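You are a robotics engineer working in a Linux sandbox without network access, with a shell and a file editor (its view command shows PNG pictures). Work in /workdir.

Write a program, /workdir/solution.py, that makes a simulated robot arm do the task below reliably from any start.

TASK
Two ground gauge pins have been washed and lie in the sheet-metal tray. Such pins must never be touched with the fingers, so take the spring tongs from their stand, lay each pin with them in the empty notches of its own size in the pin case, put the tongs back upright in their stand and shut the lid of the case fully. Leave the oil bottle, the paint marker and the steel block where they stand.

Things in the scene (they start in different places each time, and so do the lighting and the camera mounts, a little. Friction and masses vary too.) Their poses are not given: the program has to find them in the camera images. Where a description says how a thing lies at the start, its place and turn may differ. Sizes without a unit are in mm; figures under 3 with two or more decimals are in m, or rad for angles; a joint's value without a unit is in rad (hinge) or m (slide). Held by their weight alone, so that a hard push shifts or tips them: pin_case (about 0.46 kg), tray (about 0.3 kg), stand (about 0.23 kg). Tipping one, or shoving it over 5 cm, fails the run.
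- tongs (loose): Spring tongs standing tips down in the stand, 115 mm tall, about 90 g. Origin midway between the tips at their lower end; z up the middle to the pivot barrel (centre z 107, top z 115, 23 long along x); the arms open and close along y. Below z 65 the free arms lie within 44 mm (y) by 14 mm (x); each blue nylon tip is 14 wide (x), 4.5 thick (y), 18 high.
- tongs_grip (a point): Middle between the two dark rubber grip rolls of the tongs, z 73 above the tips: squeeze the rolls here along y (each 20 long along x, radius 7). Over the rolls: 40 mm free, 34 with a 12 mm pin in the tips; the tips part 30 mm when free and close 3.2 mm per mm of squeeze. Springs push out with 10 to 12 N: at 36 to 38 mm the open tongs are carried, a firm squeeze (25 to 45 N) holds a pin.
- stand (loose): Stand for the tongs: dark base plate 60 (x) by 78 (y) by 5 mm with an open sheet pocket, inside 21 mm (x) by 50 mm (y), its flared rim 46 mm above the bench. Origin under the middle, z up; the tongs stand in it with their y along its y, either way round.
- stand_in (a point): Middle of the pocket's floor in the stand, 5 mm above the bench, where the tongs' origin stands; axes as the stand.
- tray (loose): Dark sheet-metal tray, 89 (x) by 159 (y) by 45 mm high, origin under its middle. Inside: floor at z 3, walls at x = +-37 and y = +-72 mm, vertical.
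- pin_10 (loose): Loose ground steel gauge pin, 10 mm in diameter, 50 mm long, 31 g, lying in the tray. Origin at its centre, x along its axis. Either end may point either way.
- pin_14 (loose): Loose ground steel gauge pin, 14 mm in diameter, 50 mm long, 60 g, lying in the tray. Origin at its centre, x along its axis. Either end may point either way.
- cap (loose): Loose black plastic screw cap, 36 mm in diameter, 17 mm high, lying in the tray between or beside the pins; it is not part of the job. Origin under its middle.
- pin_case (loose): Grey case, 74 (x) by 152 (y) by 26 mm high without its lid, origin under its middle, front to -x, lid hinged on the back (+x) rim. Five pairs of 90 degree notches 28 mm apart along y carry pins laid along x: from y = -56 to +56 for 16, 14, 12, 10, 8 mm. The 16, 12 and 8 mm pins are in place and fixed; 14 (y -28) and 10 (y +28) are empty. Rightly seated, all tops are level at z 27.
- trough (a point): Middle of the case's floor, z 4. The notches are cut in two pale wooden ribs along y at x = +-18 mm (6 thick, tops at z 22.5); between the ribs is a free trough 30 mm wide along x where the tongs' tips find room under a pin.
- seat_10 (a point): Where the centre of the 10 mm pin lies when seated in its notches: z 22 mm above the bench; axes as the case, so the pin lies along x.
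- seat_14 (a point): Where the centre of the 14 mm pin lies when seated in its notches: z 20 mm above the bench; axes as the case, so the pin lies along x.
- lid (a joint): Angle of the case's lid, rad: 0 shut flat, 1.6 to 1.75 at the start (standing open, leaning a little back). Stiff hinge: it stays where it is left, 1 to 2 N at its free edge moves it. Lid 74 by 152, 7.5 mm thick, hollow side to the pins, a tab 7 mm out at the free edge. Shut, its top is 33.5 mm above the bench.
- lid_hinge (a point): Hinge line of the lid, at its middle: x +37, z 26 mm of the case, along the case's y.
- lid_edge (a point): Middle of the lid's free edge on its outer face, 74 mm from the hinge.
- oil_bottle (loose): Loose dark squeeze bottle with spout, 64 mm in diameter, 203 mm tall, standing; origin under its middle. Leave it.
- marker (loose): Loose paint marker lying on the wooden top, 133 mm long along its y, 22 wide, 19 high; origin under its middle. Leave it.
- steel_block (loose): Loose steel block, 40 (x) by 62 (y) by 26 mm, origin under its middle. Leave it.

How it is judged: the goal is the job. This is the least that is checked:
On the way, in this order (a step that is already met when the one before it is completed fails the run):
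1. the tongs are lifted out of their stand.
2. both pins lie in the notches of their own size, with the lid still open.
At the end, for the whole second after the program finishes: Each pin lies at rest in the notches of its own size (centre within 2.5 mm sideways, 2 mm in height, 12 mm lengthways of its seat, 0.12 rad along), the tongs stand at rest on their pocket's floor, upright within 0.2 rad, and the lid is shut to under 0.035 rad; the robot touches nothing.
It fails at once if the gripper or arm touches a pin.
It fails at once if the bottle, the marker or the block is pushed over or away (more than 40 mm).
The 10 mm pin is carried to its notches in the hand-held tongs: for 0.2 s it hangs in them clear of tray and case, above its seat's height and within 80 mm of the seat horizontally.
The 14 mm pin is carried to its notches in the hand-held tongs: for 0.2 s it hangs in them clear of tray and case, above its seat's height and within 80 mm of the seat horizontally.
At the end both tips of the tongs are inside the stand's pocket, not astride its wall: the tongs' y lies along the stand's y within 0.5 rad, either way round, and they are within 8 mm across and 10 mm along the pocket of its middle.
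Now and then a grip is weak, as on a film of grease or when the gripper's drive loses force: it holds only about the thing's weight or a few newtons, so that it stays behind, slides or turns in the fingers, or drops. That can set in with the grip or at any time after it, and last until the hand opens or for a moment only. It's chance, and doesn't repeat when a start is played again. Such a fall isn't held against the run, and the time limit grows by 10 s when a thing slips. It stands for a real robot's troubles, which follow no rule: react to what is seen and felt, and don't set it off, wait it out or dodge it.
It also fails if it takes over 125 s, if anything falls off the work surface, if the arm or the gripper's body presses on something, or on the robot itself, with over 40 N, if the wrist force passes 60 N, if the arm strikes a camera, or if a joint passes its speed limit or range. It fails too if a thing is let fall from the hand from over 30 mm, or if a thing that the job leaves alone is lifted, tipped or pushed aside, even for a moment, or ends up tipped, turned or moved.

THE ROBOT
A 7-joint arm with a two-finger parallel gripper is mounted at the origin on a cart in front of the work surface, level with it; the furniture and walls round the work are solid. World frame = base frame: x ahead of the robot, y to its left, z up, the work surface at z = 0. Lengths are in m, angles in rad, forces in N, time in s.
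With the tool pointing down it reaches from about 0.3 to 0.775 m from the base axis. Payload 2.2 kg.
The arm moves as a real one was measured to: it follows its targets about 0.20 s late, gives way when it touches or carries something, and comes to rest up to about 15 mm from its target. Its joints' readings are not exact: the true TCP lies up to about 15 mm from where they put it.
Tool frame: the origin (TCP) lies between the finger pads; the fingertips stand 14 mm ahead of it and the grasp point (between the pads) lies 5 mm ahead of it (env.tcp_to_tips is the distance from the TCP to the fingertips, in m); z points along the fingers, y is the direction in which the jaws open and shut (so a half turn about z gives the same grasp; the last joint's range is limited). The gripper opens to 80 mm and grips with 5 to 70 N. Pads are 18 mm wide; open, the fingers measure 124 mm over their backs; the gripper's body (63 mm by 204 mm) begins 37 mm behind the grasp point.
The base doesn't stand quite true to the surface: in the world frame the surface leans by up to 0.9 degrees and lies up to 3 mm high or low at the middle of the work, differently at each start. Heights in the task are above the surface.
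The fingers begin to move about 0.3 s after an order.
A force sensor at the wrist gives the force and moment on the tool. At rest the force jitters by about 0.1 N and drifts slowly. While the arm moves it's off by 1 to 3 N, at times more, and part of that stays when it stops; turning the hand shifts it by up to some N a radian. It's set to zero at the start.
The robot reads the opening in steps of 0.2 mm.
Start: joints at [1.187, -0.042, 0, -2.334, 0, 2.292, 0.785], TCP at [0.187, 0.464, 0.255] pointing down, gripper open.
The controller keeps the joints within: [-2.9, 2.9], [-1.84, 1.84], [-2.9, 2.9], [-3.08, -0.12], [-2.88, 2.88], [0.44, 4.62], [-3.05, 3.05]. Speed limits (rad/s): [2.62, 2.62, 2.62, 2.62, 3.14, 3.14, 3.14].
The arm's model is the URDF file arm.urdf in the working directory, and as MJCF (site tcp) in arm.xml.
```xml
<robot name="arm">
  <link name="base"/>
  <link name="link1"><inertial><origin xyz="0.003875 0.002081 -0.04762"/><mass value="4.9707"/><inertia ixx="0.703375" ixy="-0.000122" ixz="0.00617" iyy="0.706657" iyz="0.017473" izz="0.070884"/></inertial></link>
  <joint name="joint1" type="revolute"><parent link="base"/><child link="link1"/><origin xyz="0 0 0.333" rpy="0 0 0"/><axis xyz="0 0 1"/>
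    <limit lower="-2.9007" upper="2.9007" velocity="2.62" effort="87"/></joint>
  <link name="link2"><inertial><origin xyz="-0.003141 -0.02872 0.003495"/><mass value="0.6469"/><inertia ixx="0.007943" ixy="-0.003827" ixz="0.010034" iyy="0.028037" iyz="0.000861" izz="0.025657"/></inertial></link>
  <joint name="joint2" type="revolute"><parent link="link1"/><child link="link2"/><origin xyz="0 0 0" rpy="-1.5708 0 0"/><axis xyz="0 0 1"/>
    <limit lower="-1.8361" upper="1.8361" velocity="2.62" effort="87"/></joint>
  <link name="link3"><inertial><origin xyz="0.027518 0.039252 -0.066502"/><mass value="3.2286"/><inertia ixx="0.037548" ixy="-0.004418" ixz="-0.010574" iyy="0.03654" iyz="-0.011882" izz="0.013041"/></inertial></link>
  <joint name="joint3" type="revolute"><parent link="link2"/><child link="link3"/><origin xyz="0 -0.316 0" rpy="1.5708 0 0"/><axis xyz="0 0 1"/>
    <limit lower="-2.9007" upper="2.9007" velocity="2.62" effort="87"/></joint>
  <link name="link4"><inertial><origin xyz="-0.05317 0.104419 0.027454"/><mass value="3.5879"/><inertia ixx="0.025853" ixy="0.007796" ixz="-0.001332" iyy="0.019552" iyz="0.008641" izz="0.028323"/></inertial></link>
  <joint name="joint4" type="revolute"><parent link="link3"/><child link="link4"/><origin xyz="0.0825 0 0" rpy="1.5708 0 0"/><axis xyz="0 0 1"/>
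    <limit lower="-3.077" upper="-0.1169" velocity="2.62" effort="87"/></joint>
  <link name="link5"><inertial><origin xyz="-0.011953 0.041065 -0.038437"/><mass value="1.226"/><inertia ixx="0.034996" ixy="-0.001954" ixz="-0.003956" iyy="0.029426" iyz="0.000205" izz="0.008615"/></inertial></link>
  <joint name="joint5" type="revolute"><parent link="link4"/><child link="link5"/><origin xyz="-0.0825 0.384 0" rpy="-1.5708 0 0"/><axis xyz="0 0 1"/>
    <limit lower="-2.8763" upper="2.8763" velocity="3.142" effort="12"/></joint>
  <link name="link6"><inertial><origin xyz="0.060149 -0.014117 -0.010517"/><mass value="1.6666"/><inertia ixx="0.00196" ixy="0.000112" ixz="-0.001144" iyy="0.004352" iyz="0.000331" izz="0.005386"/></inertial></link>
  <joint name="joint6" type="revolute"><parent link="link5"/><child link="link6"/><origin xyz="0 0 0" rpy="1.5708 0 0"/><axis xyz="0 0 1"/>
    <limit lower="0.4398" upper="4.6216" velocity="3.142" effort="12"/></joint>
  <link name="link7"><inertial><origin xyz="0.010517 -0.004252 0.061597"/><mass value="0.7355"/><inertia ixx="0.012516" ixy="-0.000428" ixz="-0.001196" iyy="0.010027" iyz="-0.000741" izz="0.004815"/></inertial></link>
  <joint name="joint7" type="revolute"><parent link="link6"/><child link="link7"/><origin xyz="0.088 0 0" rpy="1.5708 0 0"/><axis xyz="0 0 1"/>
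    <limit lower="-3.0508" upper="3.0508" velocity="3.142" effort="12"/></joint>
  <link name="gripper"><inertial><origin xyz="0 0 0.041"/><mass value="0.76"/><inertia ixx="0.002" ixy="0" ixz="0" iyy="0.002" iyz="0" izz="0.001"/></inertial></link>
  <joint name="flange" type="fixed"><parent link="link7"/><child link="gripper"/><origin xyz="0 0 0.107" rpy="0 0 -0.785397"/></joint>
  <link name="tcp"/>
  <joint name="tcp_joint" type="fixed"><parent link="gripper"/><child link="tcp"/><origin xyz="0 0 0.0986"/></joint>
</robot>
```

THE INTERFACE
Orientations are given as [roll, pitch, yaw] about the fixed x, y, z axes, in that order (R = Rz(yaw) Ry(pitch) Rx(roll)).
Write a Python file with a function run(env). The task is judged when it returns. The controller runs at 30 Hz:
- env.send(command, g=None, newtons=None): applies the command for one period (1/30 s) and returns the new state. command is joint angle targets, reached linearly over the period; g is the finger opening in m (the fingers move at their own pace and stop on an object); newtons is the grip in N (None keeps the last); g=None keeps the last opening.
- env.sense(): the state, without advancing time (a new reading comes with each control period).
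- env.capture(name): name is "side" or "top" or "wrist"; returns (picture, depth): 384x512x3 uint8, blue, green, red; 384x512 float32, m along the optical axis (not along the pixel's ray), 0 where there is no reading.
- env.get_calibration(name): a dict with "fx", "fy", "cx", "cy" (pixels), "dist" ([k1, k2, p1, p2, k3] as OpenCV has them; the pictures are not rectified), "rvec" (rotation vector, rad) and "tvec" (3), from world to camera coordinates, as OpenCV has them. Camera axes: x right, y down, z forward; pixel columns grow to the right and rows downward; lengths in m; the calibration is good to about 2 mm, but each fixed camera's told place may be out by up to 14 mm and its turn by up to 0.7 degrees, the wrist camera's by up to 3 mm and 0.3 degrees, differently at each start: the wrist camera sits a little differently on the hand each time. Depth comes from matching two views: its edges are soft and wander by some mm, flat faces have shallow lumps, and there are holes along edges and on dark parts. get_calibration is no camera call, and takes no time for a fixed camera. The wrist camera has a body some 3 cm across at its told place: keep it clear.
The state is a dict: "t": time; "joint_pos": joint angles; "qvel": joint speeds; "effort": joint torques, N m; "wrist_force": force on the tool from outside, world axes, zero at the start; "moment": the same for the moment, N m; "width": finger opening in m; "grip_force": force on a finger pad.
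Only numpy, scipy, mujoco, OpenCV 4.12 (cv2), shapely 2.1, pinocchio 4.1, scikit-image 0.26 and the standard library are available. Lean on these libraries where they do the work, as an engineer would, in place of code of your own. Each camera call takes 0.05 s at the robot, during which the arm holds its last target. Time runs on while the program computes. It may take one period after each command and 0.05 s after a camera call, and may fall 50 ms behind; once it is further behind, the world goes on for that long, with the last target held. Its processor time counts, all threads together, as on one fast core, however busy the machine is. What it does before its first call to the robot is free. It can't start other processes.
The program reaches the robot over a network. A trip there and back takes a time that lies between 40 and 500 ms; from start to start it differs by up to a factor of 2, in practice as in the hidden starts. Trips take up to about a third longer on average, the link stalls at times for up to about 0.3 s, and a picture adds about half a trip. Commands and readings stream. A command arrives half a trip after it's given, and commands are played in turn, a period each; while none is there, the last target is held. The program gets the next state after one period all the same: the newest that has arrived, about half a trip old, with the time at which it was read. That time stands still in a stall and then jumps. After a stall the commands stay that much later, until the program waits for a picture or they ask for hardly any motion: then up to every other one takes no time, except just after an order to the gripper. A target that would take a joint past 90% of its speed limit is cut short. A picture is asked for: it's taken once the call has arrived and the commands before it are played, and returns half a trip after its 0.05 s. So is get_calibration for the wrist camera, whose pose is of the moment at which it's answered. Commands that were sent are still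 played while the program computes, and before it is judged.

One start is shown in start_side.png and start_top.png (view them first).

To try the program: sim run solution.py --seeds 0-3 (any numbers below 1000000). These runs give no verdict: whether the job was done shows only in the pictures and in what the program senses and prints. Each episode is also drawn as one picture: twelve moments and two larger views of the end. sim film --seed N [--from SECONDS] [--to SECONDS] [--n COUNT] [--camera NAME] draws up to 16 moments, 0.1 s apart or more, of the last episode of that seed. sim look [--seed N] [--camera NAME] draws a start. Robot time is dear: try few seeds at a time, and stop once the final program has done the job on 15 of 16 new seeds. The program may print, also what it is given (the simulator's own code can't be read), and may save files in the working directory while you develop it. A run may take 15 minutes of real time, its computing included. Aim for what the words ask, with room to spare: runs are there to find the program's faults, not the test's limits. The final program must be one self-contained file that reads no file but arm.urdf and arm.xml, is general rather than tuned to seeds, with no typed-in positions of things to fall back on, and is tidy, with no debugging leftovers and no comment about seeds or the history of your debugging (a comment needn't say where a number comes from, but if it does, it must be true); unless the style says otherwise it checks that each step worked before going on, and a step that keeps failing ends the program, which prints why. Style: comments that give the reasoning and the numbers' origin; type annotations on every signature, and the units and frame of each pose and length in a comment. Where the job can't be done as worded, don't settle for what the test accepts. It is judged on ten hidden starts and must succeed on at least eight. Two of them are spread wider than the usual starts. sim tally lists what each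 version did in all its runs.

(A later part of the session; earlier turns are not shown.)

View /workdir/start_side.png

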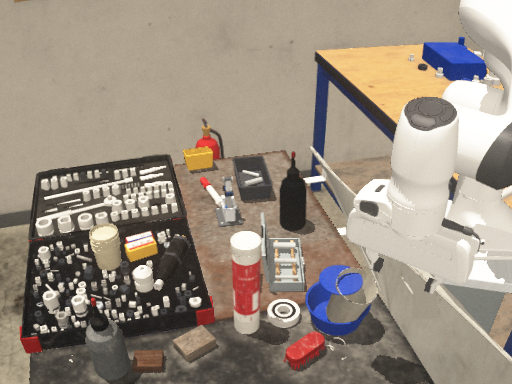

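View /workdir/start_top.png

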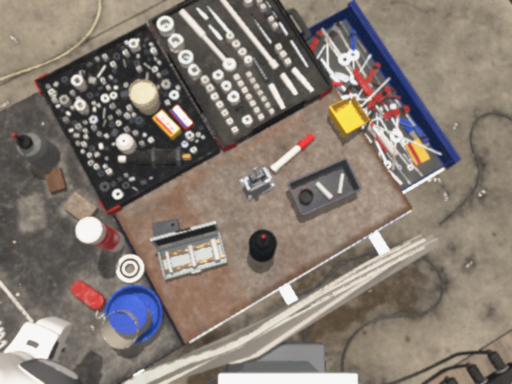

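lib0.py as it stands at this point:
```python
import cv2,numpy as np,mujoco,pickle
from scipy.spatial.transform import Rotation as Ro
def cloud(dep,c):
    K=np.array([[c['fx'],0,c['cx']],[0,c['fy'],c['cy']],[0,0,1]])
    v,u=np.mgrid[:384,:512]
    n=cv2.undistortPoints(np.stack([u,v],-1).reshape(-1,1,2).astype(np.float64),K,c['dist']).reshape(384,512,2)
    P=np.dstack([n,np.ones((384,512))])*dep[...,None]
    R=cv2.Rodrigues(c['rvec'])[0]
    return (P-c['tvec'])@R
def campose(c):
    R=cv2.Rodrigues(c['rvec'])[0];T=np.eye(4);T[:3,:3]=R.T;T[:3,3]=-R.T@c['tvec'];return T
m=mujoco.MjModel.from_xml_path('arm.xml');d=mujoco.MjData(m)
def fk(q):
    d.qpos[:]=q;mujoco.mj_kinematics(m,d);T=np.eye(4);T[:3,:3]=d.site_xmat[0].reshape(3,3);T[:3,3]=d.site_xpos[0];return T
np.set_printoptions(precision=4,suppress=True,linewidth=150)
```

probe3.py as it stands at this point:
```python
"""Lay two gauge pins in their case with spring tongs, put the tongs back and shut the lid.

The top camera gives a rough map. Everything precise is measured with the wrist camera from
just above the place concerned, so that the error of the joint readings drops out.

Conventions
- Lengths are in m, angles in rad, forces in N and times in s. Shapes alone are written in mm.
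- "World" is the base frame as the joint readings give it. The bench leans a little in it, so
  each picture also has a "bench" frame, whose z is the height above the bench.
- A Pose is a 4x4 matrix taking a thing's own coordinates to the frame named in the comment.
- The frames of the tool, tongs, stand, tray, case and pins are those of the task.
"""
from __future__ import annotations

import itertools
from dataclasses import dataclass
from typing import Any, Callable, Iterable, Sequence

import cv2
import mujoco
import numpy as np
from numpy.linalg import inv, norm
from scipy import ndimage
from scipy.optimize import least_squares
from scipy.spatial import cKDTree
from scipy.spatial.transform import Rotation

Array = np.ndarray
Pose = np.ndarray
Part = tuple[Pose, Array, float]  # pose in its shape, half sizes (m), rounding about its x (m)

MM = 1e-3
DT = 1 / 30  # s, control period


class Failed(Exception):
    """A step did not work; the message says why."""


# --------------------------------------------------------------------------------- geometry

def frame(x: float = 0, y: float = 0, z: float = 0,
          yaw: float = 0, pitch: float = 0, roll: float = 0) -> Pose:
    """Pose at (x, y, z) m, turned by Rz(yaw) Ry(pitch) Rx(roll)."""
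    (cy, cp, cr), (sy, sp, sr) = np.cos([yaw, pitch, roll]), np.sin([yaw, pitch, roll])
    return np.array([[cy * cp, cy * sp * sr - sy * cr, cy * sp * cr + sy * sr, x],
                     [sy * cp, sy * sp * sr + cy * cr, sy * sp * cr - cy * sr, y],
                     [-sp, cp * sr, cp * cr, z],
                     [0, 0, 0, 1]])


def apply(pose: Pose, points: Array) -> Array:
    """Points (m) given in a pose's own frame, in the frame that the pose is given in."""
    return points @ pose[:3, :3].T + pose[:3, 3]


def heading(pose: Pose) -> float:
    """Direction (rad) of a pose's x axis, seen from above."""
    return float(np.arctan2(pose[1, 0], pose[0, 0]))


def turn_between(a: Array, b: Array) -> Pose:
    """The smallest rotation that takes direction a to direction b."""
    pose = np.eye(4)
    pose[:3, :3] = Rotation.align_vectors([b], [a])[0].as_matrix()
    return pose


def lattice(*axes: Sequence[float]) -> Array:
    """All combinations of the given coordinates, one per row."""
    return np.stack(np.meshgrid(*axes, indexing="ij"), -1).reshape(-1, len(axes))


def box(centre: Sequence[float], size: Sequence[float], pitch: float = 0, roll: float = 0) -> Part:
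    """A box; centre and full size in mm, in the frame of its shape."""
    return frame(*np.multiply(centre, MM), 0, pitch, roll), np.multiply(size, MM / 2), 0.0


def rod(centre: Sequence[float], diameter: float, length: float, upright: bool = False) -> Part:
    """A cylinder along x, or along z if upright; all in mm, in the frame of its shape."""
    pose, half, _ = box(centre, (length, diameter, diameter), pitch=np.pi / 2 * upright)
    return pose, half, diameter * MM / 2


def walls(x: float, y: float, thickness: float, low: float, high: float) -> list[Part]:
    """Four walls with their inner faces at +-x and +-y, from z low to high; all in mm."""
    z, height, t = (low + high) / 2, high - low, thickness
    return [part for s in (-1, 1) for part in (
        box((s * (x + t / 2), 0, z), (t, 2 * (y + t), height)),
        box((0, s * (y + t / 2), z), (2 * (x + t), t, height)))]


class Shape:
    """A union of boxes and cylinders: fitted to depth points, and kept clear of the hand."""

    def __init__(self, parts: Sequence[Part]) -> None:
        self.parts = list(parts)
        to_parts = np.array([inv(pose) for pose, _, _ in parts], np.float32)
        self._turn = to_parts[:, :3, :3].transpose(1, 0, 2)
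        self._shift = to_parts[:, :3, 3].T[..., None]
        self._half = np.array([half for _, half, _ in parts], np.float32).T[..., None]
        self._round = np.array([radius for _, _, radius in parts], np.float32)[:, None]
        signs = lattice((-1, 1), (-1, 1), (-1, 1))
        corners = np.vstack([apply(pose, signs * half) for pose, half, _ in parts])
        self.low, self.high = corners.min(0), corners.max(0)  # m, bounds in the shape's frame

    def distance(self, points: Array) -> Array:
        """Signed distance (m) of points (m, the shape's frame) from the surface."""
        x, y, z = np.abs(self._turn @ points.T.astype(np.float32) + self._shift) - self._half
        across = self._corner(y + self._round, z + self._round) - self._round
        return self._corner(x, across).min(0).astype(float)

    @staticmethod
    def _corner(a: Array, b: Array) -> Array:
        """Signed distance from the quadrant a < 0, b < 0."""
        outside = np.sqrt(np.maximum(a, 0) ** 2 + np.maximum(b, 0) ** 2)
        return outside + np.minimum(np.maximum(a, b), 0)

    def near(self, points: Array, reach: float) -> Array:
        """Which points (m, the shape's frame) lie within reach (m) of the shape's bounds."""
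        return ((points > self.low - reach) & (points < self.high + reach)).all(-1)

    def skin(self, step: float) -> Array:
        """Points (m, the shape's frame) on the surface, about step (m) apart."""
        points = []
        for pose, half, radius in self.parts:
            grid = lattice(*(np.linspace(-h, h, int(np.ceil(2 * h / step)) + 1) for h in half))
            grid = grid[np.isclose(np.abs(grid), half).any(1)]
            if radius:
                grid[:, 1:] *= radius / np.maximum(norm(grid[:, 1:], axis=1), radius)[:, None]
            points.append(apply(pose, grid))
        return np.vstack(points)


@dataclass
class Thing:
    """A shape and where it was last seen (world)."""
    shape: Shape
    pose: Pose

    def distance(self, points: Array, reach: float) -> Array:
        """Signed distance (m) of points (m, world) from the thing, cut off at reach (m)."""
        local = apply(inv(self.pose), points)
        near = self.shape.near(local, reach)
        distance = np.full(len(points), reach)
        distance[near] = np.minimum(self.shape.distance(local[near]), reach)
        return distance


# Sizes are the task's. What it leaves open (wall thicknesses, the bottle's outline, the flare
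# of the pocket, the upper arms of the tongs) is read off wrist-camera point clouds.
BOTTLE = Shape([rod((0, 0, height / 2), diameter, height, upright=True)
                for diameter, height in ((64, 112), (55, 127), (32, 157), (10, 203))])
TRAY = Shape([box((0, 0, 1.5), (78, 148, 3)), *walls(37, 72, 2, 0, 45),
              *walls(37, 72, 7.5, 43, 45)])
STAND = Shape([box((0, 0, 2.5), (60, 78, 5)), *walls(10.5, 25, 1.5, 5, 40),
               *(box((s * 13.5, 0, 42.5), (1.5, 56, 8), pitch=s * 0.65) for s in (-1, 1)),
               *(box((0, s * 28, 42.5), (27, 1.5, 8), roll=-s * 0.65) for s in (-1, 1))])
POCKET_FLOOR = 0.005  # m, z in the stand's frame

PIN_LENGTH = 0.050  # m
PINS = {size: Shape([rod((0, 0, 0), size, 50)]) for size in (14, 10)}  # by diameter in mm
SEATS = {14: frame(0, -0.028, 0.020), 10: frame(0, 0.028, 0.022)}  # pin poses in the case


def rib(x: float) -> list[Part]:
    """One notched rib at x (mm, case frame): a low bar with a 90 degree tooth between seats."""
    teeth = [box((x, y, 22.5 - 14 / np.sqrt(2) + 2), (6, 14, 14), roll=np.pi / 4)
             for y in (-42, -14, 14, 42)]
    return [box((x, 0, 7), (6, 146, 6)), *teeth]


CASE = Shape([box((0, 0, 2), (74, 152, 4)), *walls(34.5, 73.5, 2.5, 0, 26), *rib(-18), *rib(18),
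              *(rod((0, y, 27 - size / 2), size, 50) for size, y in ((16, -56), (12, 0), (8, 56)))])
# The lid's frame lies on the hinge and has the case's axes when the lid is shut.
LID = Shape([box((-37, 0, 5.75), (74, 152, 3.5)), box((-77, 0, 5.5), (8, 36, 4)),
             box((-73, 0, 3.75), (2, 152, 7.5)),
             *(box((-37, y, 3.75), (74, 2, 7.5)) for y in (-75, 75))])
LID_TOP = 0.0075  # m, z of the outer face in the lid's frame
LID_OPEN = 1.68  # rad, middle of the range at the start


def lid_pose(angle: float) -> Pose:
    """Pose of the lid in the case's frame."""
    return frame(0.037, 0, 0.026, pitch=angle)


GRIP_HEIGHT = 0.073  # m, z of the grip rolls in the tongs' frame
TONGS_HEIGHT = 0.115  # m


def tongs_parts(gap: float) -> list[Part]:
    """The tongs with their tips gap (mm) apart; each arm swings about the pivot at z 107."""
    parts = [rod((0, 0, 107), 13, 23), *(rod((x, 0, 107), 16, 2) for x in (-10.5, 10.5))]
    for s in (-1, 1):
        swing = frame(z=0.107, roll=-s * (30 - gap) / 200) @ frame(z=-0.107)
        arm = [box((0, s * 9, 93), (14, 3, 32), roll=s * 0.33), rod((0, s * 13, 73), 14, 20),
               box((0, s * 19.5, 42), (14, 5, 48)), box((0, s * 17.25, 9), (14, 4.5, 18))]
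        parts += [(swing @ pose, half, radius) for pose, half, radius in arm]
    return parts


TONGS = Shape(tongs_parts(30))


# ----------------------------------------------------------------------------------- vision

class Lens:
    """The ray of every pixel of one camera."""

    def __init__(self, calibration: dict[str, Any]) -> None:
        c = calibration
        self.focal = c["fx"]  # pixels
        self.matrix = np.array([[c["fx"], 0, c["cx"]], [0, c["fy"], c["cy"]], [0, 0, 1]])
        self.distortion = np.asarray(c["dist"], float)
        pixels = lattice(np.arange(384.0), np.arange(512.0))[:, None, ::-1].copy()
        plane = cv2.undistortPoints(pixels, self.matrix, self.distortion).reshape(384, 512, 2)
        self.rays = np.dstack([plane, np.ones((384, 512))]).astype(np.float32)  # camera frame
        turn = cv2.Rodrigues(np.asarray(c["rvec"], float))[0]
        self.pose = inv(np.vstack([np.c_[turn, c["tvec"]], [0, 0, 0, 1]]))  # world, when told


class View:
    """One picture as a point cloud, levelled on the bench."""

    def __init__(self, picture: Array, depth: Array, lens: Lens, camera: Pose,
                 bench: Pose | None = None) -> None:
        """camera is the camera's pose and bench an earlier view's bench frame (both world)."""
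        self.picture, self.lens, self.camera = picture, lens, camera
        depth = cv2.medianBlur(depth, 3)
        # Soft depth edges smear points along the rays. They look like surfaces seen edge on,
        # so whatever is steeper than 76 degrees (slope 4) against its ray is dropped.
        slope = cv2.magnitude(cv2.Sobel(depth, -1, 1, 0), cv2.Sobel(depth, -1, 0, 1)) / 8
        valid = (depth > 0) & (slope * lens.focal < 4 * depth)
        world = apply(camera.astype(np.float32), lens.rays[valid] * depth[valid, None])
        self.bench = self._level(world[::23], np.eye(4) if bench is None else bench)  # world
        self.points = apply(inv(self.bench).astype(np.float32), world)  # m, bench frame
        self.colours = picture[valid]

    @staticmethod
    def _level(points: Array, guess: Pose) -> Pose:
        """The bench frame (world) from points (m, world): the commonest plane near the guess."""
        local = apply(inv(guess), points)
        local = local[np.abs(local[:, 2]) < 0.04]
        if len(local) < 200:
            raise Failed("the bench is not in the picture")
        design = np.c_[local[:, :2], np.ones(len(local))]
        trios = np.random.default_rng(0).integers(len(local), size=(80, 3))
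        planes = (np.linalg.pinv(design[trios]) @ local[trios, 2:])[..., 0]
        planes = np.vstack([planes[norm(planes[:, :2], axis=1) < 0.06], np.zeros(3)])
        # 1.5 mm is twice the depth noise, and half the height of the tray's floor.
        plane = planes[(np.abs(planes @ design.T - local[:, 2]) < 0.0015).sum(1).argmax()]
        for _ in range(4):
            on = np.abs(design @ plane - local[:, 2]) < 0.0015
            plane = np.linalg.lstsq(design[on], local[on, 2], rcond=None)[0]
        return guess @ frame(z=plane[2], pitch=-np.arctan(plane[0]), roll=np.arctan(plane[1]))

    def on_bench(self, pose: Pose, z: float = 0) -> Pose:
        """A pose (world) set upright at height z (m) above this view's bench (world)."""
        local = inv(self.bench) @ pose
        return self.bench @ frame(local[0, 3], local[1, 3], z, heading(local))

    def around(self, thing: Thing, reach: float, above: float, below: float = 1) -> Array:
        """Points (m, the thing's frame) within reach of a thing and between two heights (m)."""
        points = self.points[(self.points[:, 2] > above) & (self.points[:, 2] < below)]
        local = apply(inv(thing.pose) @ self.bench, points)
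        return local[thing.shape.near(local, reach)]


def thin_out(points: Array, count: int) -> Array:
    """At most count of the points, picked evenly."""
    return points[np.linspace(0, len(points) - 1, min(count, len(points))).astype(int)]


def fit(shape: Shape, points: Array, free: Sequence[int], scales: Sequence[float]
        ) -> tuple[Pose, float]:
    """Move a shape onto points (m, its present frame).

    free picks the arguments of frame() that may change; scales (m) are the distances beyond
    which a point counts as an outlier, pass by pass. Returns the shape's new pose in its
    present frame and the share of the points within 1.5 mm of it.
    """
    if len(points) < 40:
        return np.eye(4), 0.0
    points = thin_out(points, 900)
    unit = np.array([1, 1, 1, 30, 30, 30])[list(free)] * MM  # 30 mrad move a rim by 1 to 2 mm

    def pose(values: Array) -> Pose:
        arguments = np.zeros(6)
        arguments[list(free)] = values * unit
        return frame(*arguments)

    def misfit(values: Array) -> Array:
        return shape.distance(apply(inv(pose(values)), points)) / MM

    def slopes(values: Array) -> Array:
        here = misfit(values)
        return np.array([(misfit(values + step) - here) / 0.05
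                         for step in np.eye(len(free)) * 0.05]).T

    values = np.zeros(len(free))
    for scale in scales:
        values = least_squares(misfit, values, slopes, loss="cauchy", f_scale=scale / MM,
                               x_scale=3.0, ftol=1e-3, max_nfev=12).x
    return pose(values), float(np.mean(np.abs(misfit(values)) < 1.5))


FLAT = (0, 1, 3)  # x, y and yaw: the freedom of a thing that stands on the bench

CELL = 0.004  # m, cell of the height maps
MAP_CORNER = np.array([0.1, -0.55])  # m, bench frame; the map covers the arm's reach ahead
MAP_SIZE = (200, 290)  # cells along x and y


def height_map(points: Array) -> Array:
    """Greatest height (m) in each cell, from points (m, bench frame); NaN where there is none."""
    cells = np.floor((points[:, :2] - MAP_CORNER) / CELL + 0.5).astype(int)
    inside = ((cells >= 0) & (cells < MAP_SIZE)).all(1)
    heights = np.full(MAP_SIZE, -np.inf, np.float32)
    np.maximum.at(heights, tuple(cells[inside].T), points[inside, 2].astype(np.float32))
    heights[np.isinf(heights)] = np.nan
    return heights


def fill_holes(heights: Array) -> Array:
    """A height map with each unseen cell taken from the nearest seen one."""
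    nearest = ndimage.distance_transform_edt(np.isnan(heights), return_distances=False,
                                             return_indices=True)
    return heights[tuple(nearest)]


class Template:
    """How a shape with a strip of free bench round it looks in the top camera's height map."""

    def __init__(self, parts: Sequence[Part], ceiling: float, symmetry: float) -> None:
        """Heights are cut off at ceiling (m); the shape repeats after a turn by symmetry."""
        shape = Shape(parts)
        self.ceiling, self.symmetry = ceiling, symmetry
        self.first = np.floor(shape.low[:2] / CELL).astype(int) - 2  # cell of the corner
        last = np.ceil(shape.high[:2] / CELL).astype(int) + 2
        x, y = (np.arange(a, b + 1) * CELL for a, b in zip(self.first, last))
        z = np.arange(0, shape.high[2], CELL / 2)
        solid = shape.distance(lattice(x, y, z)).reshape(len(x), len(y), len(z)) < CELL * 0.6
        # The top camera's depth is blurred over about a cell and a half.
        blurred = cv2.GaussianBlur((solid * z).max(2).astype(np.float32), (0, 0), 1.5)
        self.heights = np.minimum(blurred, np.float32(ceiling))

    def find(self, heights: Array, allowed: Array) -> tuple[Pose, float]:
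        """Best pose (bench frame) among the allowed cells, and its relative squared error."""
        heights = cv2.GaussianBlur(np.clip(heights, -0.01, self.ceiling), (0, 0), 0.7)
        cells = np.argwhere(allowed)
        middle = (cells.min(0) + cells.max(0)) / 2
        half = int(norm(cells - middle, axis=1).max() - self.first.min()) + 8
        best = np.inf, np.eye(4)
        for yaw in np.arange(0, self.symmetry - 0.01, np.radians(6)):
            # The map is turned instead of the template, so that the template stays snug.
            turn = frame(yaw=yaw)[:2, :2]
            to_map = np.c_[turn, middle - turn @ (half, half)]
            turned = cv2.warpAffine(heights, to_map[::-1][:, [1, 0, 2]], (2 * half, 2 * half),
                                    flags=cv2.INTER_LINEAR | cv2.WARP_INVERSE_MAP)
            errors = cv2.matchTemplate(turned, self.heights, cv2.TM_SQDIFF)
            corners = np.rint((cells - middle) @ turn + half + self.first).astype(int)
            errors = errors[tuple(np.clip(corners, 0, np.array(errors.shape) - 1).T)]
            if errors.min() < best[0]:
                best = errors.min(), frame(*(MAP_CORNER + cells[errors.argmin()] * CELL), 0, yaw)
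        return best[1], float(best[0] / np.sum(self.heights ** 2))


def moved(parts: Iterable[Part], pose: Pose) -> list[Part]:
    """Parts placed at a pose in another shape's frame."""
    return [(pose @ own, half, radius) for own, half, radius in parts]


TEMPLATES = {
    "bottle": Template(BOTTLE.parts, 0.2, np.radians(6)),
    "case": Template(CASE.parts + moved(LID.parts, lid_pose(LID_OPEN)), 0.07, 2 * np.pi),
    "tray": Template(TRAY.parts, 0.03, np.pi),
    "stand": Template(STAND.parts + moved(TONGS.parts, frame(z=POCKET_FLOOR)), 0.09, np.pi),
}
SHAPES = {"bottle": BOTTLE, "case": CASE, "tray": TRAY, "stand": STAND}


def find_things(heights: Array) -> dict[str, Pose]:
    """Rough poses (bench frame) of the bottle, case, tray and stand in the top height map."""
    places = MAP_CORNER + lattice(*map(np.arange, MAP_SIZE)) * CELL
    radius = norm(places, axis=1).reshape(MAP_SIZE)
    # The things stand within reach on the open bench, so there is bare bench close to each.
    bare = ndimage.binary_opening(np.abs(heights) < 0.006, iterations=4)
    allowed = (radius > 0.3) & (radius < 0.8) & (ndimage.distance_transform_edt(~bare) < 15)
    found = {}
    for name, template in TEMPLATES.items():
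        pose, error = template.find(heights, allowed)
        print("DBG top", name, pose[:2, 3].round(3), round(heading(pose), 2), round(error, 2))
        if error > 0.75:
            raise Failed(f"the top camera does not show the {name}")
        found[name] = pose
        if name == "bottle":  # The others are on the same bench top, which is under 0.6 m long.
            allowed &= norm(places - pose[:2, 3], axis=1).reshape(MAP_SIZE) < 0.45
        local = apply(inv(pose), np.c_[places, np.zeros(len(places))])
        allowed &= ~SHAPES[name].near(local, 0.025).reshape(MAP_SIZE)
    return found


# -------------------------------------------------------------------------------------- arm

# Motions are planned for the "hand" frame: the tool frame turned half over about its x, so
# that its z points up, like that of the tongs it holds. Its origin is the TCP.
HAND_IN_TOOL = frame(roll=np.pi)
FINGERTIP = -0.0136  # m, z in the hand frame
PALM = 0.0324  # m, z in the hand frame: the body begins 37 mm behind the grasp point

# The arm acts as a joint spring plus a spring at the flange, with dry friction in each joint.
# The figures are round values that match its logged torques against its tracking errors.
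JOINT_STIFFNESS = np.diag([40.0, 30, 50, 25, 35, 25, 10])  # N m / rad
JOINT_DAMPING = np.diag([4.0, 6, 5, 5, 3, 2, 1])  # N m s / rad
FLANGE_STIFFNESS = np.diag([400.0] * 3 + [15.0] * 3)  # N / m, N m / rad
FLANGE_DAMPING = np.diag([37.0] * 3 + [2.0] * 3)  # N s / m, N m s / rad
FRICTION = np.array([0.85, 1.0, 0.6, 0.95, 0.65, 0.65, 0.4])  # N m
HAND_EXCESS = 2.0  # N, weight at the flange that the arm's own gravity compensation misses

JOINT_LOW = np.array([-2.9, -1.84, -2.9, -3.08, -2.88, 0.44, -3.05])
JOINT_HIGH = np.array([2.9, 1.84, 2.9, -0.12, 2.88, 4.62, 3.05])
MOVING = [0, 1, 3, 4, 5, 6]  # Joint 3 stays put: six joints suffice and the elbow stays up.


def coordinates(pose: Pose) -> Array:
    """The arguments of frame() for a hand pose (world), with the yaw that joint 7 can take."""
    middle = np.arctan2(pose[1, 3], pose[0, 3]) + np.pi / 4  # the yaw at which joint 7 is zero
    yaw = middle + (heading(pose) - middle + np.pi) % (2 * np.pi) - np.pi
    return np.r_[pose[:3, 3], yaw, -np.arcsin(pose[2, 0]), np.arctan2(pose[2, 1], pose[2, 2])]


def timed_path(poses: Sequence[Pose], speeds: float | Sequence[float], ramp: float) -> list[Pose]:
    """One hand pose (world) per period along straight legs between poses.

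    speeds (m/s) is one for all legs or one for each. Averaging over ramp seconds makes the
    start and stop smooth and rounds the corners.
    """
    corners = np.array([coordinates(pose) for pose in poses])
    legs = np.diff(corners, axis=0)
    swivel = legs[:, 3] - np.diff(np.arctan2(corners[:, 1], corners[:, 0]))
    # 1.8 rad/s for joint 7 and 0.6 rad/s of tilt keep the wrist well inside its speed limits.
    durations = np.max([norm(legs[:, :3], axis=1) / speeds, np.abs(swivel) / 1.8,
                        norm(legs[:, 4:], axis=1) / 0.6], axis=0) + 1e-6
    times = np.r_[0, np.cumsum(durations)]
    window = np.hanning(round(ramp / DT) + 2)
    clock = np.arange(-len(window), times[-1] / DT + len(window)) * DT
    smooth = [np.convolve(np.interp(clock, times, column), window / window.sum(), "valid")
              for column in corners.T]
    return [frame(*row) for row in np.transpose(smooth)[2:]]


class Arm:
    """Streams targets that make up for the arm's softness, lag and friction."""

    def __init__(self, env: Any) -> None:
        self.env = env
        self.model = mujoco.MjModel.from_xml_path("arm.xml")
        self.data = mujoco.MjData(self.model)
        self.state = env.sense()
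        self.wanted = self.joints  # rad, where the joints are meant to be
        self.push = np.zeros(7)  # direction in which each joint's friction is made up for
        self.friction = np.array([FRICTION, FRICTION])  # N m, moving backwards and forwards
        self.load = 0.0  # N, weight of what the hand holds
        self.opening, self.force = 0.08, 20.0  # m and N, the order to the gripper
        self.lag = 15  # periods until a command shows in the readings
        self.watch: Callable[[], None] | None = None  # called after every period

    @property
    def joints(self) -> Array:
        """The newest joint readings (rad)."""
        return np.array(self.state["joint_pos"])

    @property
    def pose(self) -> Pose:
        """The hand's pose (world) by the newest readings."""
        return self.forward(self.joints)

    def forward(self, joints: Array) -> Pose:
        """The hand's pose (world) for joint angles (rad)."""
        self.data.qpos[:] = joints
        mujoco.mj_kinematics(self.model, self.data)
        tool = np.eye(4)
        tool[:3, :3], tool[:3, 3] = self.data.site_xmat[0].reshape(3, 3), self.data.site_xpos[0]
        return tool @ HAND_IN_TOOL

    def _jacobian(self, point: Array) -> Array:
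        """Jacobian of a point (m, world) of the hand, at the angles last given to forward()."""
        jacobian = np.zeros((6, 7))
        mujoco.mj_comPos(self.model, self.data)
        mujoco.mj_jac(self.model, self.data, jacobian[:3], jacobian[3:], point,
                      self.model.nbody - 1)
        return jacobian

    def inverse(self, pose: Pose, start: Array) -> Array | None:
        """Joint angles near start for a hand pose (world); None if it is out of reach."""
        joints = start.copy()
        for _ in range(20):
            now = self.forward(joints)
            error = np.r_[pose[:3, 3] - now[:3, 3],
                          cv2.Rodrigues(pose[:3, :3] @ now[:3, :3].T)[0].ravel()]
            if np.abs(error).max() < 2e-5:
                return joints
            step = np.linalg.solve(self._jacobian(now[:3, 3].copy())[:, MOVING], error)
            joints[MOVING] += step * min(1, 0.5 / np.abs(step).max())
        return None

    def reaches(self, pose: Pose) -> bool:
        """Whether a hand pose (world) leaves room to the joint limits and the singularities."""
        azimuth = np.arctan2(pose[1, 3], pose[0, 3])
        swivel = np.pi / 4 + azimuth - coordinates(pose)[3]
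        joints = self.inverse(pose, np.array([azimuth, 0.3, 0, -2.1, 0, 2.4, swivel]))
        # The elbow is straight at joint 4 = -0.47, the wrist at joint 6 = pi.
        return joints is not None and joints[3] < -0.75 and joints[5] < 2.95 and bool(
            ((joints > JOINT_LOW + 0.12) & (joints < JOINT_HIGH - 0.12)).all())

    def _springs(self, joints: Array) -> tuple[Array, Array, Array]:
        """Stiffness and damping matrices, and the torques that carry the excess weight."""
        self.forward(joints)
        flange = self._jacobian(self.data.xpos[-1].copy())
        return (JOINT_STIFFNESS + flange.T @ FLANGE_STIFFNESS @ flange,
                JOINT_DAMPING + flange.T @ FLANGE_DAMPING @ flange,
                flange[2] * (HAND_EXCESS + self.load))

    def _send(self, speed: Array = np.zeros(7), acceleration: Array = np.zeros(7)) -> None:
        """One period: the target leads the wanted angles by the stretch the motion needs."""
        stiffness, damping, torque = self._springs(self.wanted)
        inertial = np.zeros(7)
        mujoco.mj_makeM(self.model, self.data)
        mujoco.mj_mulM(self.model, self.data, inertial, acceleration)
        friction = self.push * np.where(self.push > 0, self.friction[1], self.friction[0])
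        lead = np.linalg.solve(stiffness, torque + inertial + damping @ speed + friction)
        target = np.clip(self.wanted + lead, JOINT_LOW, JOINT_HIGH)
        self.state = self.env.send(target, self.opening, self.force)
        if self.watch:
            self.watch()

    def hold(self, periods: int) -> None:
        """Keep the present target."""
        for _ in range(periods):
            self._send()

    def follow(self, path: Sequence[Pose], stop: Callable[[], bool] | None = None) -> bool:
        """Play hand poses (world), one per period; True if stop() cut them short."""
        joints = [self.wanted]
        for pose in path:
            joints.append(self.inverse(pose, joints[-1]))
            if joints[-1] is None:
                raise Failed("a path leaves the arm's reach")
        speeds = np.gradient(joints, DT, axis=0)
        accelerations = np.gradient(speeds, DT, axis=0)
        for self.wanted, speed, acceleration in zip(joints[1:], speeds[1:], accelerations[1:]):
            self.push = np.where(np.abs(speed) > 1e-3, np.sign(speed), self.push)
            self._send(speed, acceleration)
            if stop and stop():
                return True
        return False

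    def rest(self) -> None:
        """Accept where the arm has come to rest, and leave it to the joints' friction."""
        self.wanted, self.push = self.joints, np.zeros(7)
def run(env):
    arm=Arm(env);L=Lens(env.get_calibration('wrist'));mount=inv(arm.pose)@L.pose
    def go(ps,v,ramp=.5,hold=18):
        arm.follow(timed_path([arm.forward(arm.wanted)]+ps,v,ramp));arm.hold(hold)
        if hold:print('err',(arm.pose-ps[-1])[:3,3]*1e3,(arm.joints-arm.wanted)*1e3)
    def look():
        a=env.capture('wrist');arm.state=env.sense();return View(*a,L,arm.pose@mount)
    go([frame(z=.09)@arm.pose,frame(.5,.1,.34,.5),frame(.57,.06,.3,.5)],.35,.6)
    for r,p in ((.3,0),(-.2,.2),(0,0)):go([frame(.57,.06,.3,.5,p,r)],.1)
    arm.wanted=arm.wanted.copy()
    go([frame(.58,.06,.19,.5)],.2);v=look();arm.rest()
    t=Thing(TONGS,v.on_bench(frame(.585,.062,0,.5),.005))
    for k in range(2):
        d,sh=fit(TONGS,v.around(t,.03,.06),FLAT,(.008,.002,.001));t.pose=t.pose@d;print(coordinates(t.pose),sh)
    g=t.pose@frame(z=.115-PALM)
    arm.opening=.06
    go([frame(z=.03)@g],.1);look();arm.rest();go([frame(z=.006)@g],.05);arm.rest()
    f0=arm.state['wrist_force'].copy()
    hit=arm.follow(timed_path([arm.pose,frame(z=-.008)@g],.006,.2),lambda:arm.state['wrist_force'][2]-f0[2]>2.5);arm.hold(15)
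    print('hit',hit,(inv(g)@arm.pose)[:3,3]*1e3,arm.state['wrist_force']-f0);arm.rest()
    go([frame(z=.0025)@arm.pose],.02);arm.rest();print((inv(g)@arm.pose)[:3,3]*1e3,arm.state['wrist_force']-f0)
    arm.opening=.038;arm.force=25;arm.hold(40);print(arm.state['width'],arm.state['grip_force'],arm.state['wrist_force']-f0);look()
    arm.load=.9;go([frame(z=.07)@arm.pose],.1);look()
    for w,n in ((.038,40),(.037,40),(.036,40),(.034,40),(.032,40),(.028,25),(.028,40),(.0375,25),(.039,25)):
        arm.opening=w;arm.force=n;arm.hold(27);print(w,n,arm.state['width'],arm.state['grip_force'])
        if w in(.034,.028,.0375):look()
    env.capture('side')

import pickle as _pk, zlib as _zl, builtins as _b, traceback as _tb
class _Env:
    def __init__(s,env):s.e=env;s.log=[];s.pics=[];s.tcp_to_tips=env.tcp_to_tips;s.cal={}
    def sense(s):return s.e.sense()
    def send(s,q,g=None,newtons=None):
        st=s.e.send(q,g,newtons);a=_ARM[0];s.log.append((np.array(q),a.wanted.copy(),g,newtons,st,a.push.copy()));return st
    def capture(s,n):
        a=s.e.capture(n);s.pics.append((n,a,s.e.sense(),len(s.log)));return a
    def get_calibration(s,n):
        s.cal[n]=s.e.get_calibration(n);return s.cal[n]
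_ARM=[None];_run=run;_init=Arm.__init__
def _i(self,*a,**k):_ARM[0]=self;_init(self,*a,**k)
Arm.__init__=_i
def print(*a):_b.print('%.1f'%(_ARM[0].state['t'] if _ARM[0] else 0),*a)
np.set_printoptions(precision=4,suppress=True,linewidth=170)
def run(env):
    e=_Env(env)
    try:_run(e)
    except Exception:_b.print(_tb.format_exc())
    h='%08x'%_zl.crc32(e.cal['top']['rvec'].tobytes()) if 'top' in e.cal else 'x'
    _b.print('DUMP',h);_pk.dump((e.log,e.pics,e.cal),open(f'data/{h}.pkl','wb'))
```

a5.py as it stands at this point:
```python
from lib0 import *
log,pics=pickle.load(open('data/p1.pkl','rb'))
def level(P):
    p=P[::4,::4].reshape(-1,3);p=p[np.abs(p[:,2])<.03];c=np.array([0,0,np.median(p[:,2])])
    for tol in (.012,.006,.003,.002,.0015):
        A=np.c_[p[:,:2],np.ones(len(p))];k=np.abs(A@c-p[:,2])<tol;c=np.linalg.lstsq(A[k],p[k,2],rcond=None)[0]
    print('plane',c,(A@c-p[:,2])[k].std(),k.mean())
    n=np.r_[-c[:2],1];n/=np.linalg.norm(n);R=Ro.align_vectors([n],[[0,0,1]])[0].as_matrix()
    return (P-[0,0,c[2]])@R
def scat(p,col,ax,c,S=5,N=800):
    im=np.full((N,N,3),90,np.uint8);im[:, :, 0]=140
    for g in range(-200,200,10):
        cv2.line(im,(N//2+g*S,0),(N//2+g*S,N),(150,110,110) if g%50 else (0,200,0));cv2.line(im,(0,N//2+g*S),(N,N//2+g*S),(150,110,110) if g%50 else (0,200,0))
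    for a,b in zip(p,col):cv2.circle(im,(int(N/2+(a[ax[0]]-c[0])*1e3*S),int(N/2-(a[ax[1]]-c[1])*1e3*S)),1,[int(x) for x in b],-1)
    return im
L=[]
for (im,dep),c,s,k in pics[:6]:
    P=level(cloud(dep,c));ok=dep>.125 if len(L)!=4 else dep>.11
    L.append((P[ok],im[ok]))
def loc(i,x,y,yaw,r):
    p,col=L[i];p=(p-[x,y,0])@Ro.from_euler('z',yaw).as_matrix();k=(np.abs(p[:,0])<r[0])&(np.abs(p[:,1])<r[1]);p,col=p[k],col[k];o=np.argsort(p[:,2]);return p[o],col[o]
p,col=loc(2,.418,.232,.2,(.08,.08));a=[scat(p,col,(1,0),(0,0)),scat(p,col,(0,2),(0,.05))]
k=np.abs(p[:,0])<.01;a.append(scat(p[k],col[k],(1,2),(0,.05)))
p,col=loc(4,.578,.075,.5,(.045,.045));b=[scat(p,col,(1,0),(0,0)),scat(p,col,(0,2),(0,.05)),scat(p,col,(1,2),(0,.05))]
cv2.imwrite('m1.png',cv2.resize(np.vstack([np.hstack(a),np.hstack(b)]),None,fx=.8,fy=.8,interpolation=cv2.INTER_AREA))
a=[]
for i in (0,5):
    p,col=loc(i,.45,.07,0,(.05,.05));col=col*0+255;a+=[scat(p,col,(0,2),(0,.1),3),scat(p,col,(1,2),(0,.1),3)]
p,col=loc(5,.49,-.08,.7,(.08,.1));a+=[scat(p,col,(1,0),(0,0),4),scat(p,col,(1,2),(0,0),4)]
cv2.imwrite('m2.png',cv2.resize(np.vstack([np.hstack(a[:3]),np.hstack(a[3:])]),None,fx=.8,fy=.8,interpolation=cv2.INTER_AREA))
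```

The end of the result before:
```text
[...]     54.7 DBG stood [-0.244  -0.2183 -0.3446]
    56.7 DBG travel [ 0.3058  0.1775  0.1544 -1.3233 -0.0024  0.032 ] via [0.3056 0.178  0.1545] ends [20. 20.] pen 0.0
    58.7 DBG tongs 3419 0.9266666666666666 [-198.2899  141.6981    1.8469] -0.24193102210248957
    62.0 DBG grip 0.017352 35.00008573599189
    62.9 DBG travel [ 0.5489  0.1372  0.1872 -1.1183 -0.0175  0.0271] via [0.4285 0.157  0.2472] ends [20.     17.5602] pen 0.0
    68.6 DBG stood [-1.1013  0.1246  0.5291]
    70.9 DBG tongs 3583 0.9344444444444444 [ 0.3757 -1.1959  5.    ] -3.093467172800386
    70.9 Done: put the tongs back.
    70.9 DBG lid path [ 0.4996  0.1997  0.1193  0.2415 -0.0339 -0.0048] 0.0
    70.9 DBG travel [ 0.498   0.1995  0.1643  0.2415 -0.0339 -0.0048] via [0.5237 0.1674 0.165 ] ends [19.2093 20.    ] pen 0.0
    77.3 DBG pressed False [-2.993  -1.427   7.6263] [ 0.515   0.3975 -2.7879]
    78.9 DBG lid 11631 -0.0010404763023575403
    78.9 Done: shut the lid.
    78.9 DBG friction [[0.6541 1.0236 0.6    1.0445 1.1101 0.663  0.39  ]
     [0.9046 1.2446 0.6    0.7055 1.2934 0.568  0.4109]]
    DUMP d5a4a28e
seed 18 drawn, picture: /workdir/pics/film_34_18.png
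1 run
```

```bash
cd /workdir; cat > off.py <<'E'
import glob,pickle
exec(''.join(open(f).read() for f in sorted(glob.glob('parts/[1-5]*'))))
from lib0 import fk
def load(h):
    log,pics,cal=pickle.load(open(f'data/{h}.pkl','rb'))
    L=Lens(cal['wrist']);mount=inv(fk(log[0][4]['joint_pos'])@HAND_IN_TOOL)@L.pose
    return log,pics,L,mount
def view_at(h,t,corr=(0,0,0)):
    log,pics,L,mount=load(h);n,a,st,k=min(pics,key=lambda p:abs(p[2]['t']-t));H=fk(st['joint_pos'])@HAND_IN_TOOL
    return View(*a,L,H@frame(*-np.array(corr)*1e-3)@mount),H,a
src=open('a5.py').read();exec(src[src.index('def scat'):src.index('L=[]')])
E
cat > t4.py <<'E'
exec(open('off.py').read())
log,pics,L,mount=load('p3');v,H,_=view_at('p3',10.7)
points = apply(inv(H) @ v.bench, v.points);pads = PADS.near(points, 0.005) & (v.colours.max(1) < 130)
print('pads',fit(PADS, points[pads], (0, 1, 2), (0.002, 0.0007))[0][:3,3]*1e3)
l1,p1=pickle.load(open('data/p1.pkl','rb'));a,c,s,k=p1[4];H1=fk(s['joint_pos'])@HAND_IN_TOOL;v1=View(*a,L,H1@mount)
R=[]
for w in (v,v1):
    t=Thing(TONGS,w.on_bench(frame(.578,.06,0,.5),.005))
    for k in range(2):t.pose=t.pose@fit(TONGS,w.around(t,.03,.065,.123),FLAT,(.008,.002,.001))[0]
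    R.append(apply(t.pose,np.array([0,0,.1])))
print('half difference in hand',H[:3,:3].T@(R[0]-R[1])/2*1e3)
o=[]
for h,t,c in (('e217b0ee',15,(.5806,-.2227)),('71006336',35,(.5435,-.1938))):
    v,H,a=view_at(h,t);p=v.points;k=(np.hypot(p[:,0]-c[0],p[:,1]-c[1])<.06)&(p[:,2]>.005)&(p[:,2]<.04)
    d=cv2.applyColorMap(np.clip((a[1]-.14)/.1*255,0,255).astype(np.uint8),cv2.COLORMAP_TURBO)
    o.append(np.hstack([cv2.resize(np.vstack([a[0],d]),(533,800)),scat(p[k],v.colours[k].astype(int)+60,(1,0),c[::-1],7)]))
cv2.imwrite('m1.png',np.vstack(o))
E
python t4.py; grep -A4 -E "^ +(15.0|35.0) DBG tips" last.txt
```

View /workdir/m1.png

```text
pads [-2.7722 -0.2075 -0.5746]
half difference in hand [-3.3035  0.4043  0.0086]
    15.0 DBG tips [ 0.  0. -0.] [ -0.4863   2.3365 -83.1541]
    15.0 DBG refit tray 8984 0.93 [-0.8598 -0.9408  2.148 ] 0.01
    15.0 Trying again to lay the 14 mm pin: the 14 mm pin is no longer where it was.
    15.0 DBG travel [ 0.5658 -0.1787  0.1817  0.4931  0.039  -0.0147] via [ 0.5725 -0.1996  0.1817] ends [12.4493 20.    ] pen 0.0
    16.6 DBG refit tray 9669 1.0 [ 0.7444  0.95   -1.9424] -0.001
--
    35.0 DBG tips [-0. -0.  0.] [ -0.8118   1.9197 -82.3501]
    35.0 DBG refit tray 14440 0.95 [-0.315   1.4034  3.1221] -0.001
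    35.0 DBG pin 10 [ 0.5436 -0.1955  0.0047] 0.276 0.022 -0.003764067888259888
    35.0 DBG pin 10 [ 0.5436 -0.1955  0.0047] 0.276 0.022 -0.0037640189938247205
    35.0 DBG pin 10 [ 0.5272 -0.2092  0.0055] 2.013 -0.122 -0.005324745895341039
```

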